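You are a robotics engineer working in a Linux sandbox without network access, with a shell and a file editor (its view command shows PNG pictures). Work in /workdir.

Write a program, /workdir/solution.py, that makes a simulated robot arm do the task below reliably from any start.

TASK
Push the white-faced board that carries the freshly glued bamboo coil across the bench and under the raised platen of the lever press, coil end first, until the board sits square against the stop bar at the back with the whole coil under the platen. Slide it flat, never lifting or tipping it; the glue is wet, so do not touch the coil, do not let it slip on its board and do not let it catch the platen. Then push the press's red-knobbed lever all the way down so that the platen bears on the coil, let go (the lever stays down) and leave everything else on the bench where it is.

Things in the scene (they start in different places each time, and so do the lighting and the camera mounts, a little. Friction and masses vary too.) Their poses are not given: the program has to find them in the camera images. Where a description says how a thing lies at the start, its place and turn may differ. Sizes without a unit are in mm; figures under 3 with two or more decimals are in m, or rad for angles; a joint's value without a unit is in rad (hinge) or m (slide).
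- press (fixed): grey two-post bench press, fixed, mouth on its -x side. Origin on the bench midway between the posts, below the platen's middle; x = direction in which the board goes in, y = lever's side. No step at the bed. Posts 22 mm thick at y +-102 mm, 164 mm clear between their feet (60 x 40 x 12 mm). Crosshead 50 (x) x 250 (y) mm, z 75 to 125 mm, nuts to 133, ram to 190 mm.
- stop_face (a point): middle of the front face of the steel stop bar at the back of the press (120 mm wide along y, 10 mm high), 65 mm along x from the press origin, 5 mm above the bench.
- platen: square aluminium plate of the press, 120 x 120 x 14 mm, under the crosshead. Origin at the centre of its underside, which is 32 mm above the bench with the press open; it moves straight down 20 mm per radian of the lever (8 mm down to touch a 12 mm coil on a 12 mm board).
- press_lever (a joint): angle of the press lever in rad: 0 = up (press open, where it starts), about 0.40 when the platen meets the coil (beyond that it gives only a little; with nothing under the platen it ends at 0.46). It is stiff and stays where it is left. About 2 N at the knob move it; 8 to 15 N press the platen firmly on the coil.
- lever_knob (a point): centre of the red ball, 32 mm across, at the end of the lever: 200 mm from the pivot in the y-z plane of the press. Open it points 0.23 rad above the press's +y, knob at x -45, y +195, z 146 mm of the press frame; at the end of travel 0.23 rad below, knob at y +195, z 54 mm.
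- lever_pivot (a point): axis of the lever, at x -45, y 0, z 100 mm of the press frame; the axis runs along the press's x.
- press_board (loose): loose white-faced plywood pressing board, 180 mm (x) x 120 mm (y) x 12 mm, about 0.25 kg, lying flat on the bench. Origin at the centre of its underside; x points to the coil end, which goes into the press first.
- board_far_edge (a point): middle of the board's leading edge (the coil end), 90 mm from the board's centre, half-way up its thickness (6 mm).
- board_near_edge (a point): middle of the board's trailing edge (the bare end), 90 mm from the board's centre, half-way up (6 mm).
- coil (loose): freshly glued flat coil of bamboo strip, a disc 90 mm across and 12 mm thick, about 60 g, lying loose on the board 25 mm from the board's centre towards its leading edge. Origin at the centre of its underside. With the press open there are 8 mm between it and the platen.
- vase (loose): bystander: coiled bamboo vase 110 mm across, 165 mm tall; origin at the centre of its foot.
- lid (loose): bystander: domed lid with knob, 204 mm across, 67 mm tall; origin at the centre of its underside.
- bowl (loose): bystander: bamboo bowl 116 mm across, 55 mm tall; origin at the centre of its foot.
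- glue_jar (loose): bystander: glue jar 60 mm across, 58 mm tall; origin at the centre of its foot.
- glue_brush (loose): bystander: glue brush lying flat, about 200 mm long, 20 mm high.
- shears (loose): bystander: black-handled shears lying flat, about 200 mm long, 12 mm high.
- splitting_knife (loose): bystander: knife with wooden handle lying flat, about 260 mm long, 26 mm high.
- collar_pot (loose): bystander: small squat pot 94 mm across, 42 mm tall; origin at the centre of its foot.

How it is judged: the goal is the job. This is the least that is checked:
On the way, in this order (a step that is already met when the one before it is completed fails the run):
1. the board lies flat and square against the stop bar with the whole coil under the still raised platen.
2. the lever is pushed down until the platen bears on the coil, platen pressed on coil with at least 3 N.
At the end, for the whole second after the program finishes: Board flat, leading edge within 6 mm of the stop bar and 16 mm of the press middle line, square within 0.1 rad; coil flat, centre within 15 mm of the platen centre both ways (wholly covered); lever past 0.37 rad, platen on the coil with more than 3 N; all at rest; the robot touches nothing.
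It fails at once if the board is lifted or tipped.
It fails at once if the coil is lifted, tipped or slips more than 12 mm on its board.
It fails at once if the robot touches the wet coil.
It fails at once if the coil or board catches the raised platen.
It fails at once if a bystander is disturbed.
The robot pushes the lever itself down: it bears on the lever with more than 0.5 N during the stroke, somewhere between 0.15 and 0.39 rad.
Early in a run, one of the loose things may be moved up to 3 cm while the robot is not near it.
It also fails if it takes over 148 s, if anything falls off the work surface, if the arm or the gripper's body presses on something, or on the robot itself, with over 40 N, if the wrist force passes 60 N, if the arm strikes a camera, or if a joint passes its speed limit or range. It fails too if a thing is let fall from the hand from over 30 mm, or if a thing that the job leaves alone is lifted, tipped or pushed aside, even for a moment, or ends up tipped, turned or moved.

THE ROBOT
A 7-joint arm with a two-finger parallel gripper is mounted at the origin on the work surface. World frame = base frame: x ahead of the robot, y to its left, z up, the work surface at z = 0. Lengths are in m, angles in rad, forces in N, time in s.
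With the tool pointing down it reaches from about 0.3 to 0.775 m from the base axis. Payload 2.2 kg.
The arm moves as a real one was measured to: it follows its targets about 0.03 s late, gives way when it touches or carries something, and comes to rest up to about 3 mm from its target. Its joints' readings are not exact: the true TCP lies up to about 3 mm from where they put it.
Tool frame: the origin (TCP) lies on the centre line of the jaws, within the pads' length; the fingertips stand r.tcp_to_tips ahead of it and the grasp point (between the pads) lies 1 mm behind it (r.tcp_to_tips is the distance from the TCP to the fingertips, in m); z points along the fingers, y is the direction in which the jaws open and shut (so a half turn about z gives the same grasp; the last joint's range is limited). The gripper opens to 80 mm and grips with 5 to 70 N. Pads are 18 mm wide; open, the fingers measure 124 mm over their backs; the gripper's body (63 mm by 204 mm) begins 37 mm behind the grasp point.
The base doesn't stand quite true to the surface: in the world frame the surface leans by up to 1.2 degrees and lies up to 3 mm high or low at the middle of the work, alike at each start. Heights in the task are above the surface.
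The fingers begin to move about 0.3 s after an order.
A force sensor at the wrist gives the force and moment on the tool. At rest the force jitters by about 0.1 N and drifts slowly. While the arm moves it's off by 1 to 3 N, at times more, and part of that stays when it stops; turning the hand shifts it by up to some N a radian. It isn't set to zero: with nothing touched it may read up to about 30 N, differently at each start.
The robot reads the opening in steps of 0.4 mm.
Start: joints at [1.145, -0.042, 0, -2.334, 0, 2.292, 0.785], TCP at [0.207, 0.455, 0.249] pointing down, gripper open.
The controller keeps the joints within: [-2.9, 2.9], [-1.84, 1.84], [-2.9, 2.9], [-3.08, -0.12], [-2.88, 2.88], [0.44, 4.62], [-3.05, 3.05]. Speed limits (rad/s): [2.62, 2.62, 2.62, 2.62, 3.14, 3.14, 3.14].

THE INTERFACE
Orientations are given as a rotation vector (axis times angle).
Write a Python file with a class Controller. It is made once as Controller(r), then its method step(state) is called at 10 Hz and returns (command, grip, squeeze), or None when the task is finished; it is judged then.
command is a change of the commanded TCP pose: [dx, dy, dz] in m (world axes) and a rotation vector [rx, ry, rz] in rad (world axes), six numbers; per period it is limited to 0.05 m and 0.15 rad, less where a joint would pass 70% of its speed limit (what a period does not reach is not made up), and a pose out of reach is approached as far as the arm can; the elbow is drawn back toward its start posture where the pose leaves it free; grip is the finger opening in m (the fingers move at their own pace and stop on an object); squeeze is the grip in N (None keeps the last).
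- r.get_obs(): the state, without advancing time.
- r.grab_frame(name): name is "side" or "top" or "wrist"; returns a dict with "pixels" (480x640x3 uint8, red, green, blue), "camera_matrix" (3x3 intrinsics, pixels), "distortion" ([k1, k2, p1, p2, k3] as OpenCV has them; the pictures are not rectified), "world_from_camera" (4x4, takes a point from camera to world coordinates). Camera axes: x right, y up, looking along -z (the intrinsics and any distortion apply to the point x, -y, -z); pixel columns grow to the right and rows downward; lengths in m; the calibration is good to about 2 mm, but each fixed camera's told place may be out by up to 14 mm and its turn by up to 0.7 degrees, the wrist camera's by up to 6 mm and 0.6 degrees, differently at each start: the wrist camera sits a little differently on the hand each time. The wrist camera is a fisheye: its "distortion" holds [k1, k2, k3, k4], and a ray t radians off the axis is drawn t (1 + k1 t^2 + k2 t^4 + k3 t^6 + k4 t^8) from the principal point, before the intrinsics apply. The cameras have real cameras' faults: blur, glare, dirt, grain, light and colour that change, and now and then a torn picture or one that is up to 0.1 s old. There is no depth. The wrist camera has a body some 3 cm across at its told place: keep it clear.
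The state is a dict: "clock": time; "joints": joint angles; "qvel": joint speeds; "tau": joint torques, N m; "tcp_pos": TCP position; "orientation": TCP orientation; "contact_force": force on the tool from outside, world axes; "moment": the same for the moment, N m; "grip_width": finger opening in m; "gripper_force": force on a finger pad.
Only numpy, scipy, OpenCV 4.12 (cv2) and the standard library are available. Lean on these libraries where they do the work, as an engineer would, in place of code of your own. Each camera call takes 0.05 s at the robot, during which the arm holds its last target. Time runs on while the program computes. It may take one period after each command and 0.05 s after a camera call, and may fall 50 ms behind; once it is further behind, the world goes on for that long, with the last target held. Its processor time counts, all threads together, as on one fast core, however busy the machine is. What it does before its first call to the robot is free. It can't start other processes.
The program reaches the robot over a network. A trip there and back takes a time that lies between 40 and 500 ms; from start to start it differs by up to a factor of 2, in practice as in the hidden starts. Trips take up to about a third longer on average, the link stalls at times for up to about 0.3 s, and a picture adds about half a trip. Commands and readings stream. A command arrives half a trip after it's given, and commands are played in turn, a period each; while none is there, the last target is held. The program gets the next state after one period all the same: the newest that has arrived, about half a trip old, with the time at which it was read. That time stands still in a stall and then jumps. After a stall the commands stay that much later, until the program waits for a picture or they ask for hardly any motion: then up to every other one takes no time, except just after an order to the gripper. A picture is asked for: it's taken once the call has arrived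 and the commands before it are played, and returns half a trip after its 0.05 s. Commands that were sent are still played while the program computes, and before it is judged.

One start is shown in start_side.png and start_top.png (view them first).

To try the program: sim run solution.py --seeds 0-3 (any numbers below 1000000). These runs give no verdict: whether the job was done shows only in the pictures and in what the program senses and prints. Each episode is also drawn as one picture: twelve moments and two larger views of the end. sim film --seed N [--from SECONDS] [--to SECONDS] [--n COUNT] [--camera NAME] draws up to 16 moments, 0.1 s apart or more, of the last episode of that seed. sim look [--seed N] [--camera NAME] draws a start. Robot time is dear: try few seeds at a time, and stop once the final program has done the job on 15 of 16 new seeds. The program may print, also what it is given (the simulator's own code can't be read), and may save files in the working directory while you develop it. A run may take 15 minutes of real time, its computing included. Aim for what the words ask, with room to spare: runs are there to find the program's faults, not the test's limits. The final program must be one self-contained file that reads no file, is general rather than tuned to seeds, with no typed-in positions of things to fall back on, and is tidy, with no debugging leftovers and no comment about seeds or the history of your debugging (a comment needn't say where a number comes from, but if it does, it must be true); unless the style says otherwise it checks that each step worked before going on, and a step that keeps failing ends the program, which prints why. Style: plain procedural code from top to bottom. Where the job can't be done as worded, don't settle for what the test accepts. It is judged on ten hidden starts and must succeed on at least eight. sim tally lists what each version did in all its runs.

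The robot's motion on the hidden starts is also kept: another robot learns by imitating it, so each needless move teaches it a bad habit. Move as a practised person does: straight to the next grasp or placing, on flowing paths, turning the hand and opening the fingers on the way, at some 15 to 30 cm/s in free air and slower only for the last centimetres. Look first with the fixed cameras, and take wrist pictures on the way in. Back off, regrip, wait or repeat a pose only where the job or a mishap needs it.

View /workdir/start_side.png

View /workdir/start_top.png

```bash
cd /workdir; ls -la; sim --help; sim run --help; sim look --help; sim film --help; nproc; python3 -c "import cv2,scipy,numpy;print(cv2.__version__,scipy.__version__,numpy.__version__)"; pip list 2>/dev/null
```

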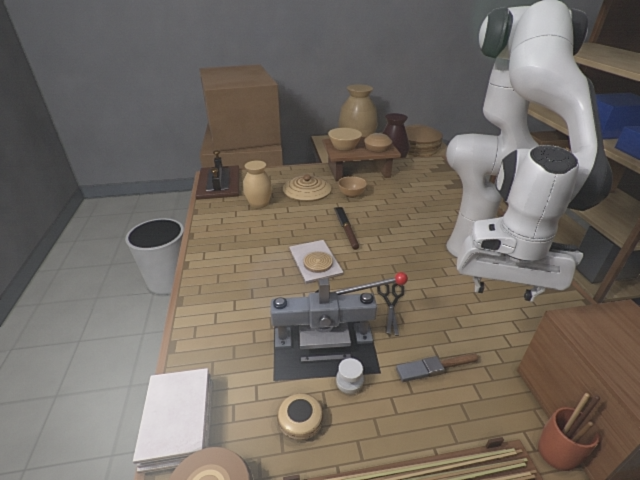

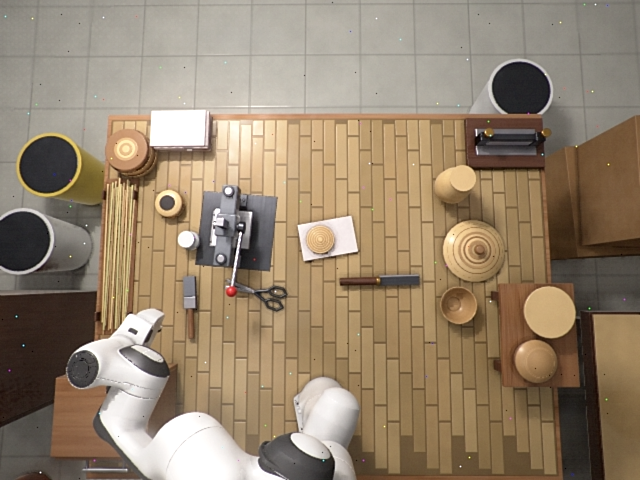

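```text
total 744
drwxr-xr-x  3 agent agent   4096 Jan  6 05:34 .
drwxr-xr-x 23 root  root    4096 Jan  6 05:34 ..
drwxr-xr-x  2 agent agent   4096 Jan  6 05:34 pics
-rw-r--r--  1 agent agent 351244 Jan  1  1970 start_side.png
-rw-r--r--  1 agent agent 397199 Jan  1  1970 start_top.png
usage: sim [-h] {run,look,film,tally} ...

positional arguments:
  {run,look,film,tally}

options:
  -h, --help            show this help message and exit
usage: sim run [-h] [--seeds SEEDS] [--film] program

positional arguments:
  program

options:
  -h, --help     show this help message and exit
  --seeds SEEDS
  --film
usage: sim look [-h] [--seed SEED] [--camera CAMERA]

options:
  -h, --help       show this help message and exit
  --seed SEED
  --camera CAMERA
usage: sim film [-h] [--seed SEED] [--from START] [--to STOP] [--n N]
                [--camera CAMERA]

options:
  -h, --help       show this help message and exit
  --seed SEED
  --from START
  --to STOP
  --n N
  --camera CAMERA
4
4.12.0 1.16.1 2.3.5
```

```bash
cd /workdir; for s in 1 2 3 4 5 6; do sim look --seed $s --camera top; done; sim look --seed 1 --camera wrist; sim look --seed 1; ls pics; sim tally
```

```text
picture: /workdir/pics/look_1.png
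picture: /workdir/pics/look_2.png
picture: /workdir/pics/look_3.png
picture: /workdir/pics/look_4.png
picture: /workdir/pics/look_5.png
picture: /workdir/pics/look_6.png
picture: /workdir/pics/look_7.png
picture: /workdir/pics/look_8.png
look_1.png
look_2.png
look_3.png
look_4.png
look_5.png
look_6.png
look_7.png
look_8.png
no runs yet
```

```bash
cd /workdir; python3 -c "
import cv2,numpy as np
I=[cv2.imread(f'pics/look_{i}.png') for i in range(1,9)]
print([i.shape for i in I])
cv2.imwrite('m.png',np.vstack([np.hstack(I[0:3]),np.hstack(I[3:6])]))"
```

View /workdir/m.png

View /workdir/pics/look_7.png

View /workdir/pics/look_8.png

```text
[(480, 640, 3), (480, 640, 3), (480, 640, 3), (480, 640, 3), (480, 640, 3), (480, 640, 3), (480, 640, 3), (480, 640, 3)]
```

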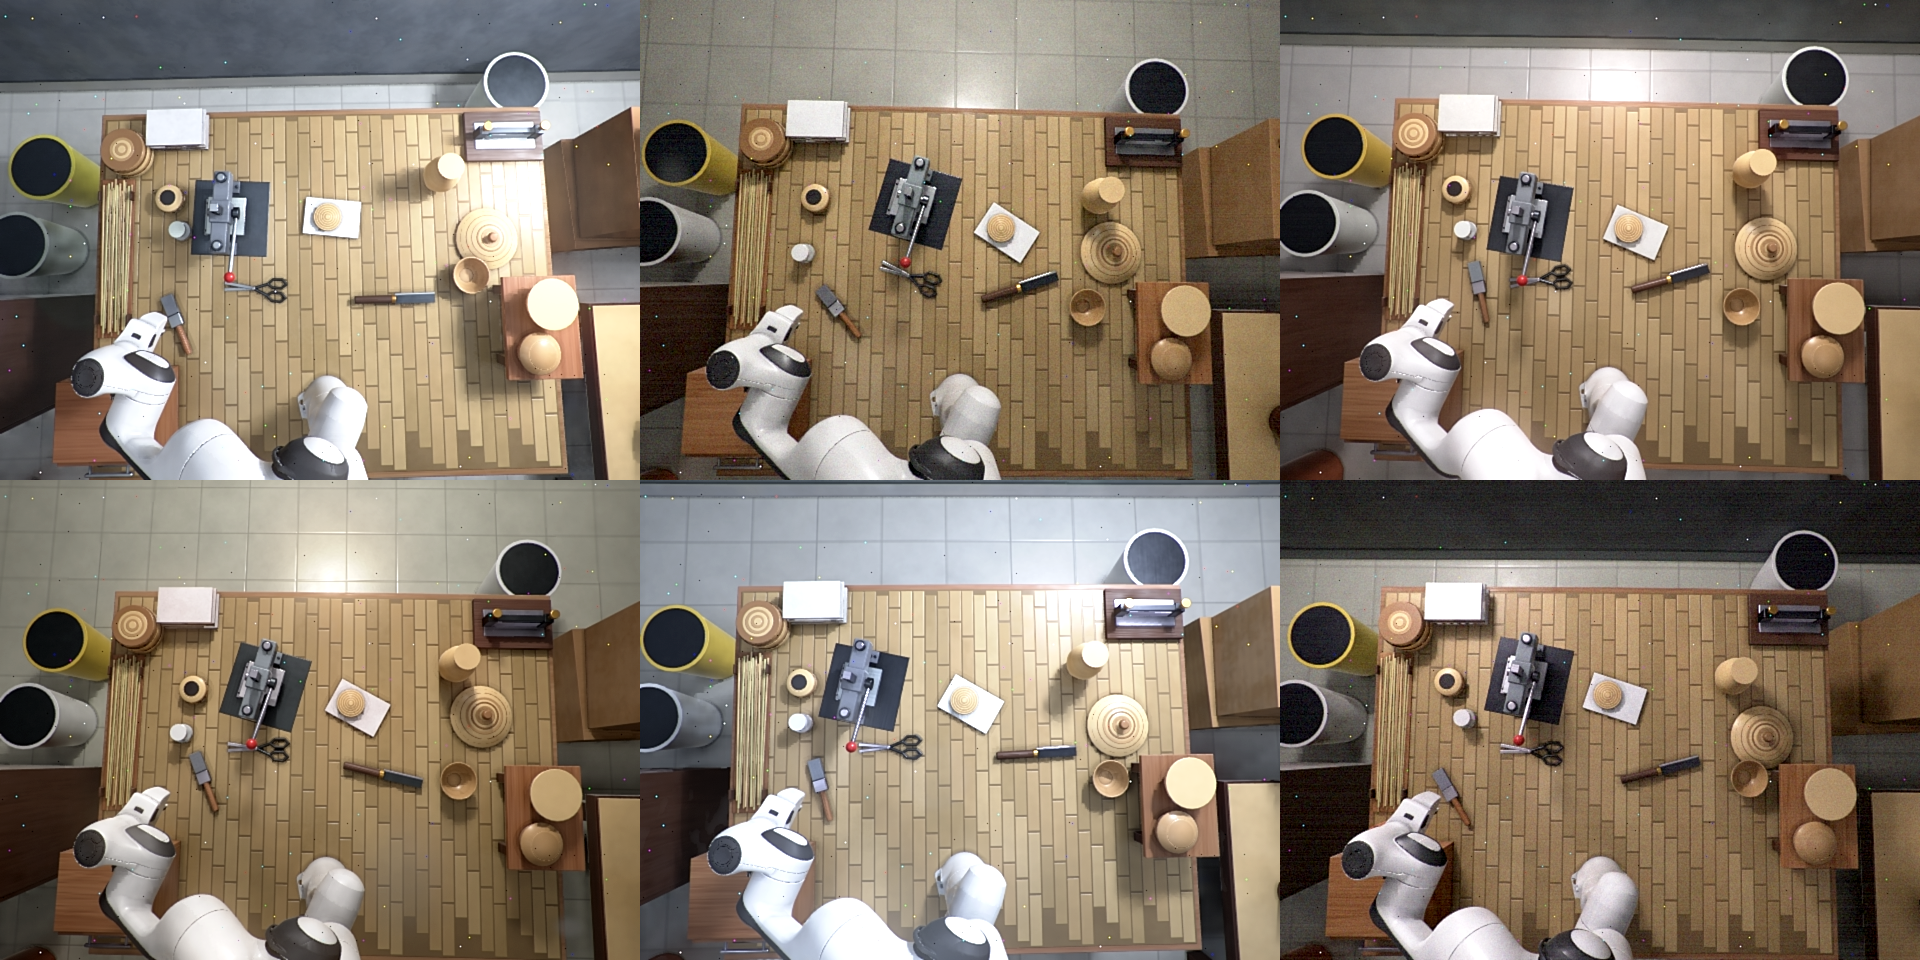

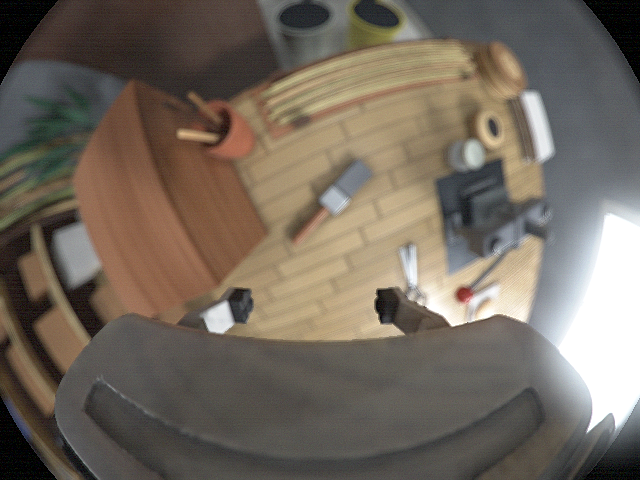

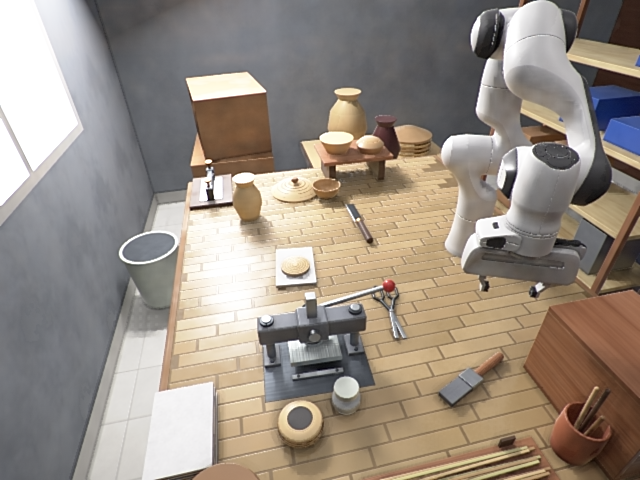

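```bash
cd /workdir; mkdir -p data; cat > probe0.py <<'E'
import numpy as np, pickle, time, os
class Controller:
    def __init__(s,r): s.r=r
    def step(s,st):
        r=s.r; D={'st':st}
        for n in('top','side','wrist'):
            D[n]=r.grab_frame(n); print(n,r.get_obs()['clock'])
        k=len(os.listdir('/workdir/data'))
        pickle.dump(D,open(f'/workdir/data/s_{time.time():.3f}.pk','wb'))
        if k==0:
            np.set_printoptions(precision=4,suppress=True)
            print(st,r.tcp_to_tips,[a for a in dir(r) if a[0]!='_'])
            for n in('top','side','wrist'): print(n,{a:b for a,b in D[n].items() if a!='pixels'})
        return None
E
time sim run probe0.py --seeds 0-7; ls data
```

```text
seed 0: ran (3.3 s)
  peaks (forces smoothed over 0.04 s; joint_speed as a share of its limit): {'wrist_N': 0.02, 'joint_speed': 0.0}
  printed:
    top 0.4583
    side 1.1167
    wrist 1.8083
seed 1: ran (3.43 s)
  peaks (forces smoothed over 0.04 s; joint_speed as a share of its limit): {'wrist_N': 0.02, 'joint_speed': 0.0}
  printed:
    top 0.4917
    side 1.15
    wrist 1.8833
seed 2: ran (3.19 s)
  peaks (forces smoothed over 0.04 s; joint_speed as a share of its limit): {'wrist_N': 0.02, 'joint_speed': 0.0}
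  printed:
    top 0.4167
    side 1.05
    wrist 1.7
    {'clock': 0.0, 'joints': array([ 1.1447, -0.0424,  0.0001, -2.3365,  0.    ,  2.2922,  0.7854]), 'qvel': array([ 0.0014,  0.0011,  0.0014, -0.0012,  0.0011,  0.0008,  0.0003]), 'tau': array([ -0.1291, -26.7744,  -0.1778,  21.8894,   0.476 ,   2.6224,
             0.0752]), 'tcp_pos': array([0.2062, 0.4545, 0.2486]), 'orientation': array([ 2.64  ,  1.7011, -0.0024]), 'contact_force': array([-0.1794, -1.6668, -6.6104]), 'moment': array([ 0.0656,  0.0926, -0.027 ]), 'gripper_force': 0.0, 'grip_width': 0.08058} 0.008 ['Unreachable', 'get_obs', 'grab_frame', 'tcp_to_tips']
    top {'camera_matrix': array([[390.05,   0.  , 321.43],
           [  0.  , 389.66, 240.47],
           [  0.  ,   0.  ,   1.  ]]), 'distortion': array([-0.0533,  0.0613,  0.0001,  0.0002, -0.0203]), 'world_from_camera': array([[ 0.0112,  0.9966, -0.0813,  0.4015],
           [-0.9993,  0.0141,  0.0344,  0.045 ],
           [ 0.0354,  0.0808,  0.9961,  1.2824],
           [ 0.    ,  0.    ,  0.    ,  1.    ]])}
    side {'camera_matrix': array([[391.97,   0.  , 324.31],
           [  0.  , 391.51, 243.04],
           [  0.  ,   0.  ,   1.  ]]), 'distortion': array([-0.0529,  0.0582,  0.0001,  0.0002, -0.0191]), 'world_from_camera': array([[-0.9843, -0.093 ,  0.1503,  0.689 ],
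           [ 0.1764, -0.5712,  0.8017,  0.9504],
           [ 0.0113,  0.8156,  0.5786,  0.7855],
           [ 0.    ,  0.    ,  0.    ,  1.    ]])}
    wrist {'camera_matrix': array([[172.9667,   0.    , 319.5   ],
           [  0.    , 172.9667, 239.5   ],
           [  0.    ,   0.    ,   1.    ]]), 'distortion': array([ 0.1158, -0.0274,  0.    ,  0.    ]), 'world_from_camera': array([[ 0.9105,  0.393 ,  0.1286,  0.2347],
           [-0.4135,  0.8649,  0.2845,  0.5146],
           [ 0.0006, -0.3123,  0.95  ,  0.3321],
           [ 0.    ,  0.    ,  0.    ,  1.    ]])}
seed 3: ran (3.6 s)
  peaks (forces smoothed over 0.04 s; joint_speed as a share of its limit): {'wrist_N': 0.02, 'joint_speed': 0.0}
  printed:
    top 0.525
    side 1.3
    wrist 2.0667
seed 4: ran (3.77 s)
  peaks (forces smoothed over 0.04 s; joint_speed as a share of its limit): {'wrist_N': 0.02, 'joint_speed': 0.0}
  printed:
    top 0.5333
    side 1.375
    wrist 2.1667
seed 5: ran (3.22 s)
  peaks (forces smoothed over 0.04 s; joint_speed as a share of its limit): {'wrist_N': 0.02, 'joint_speed': 0.0}
  printed:
    top 0.4417
    side 1.0917
    wrist 1.7083
seed 6: ran (3.78 s)
  peaks (forces smoothed over 0.04 s; joint_speed as a share of its limit): {'wrist_N': 0.02, 'joint_speed': 0.0}
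  printed:
    top 0.55
    side 1.425
    wrist 2.1917
seed 7: ran (3.45 s)
  peaks (forces smoothed over 0.04 s; joint_speed as a share of its limit): {'wrist_N': 0.02, 'joint_speed': 0.0}
  printed:
    top 0.5083
    side 1.2083
    wrist 1.9333
8 run
s_1799213745.777.pk
s_1799213745.818.pk
s_1799213746.057.pk
s_1799213746.920.pk
s_1799213749.727.pk
s_1799213749.817.pk
s_1799213749.963.pk
s_1799213751.732.pk

real	0m10.265s
user	0m0.024s
sys	0m0.004s
```

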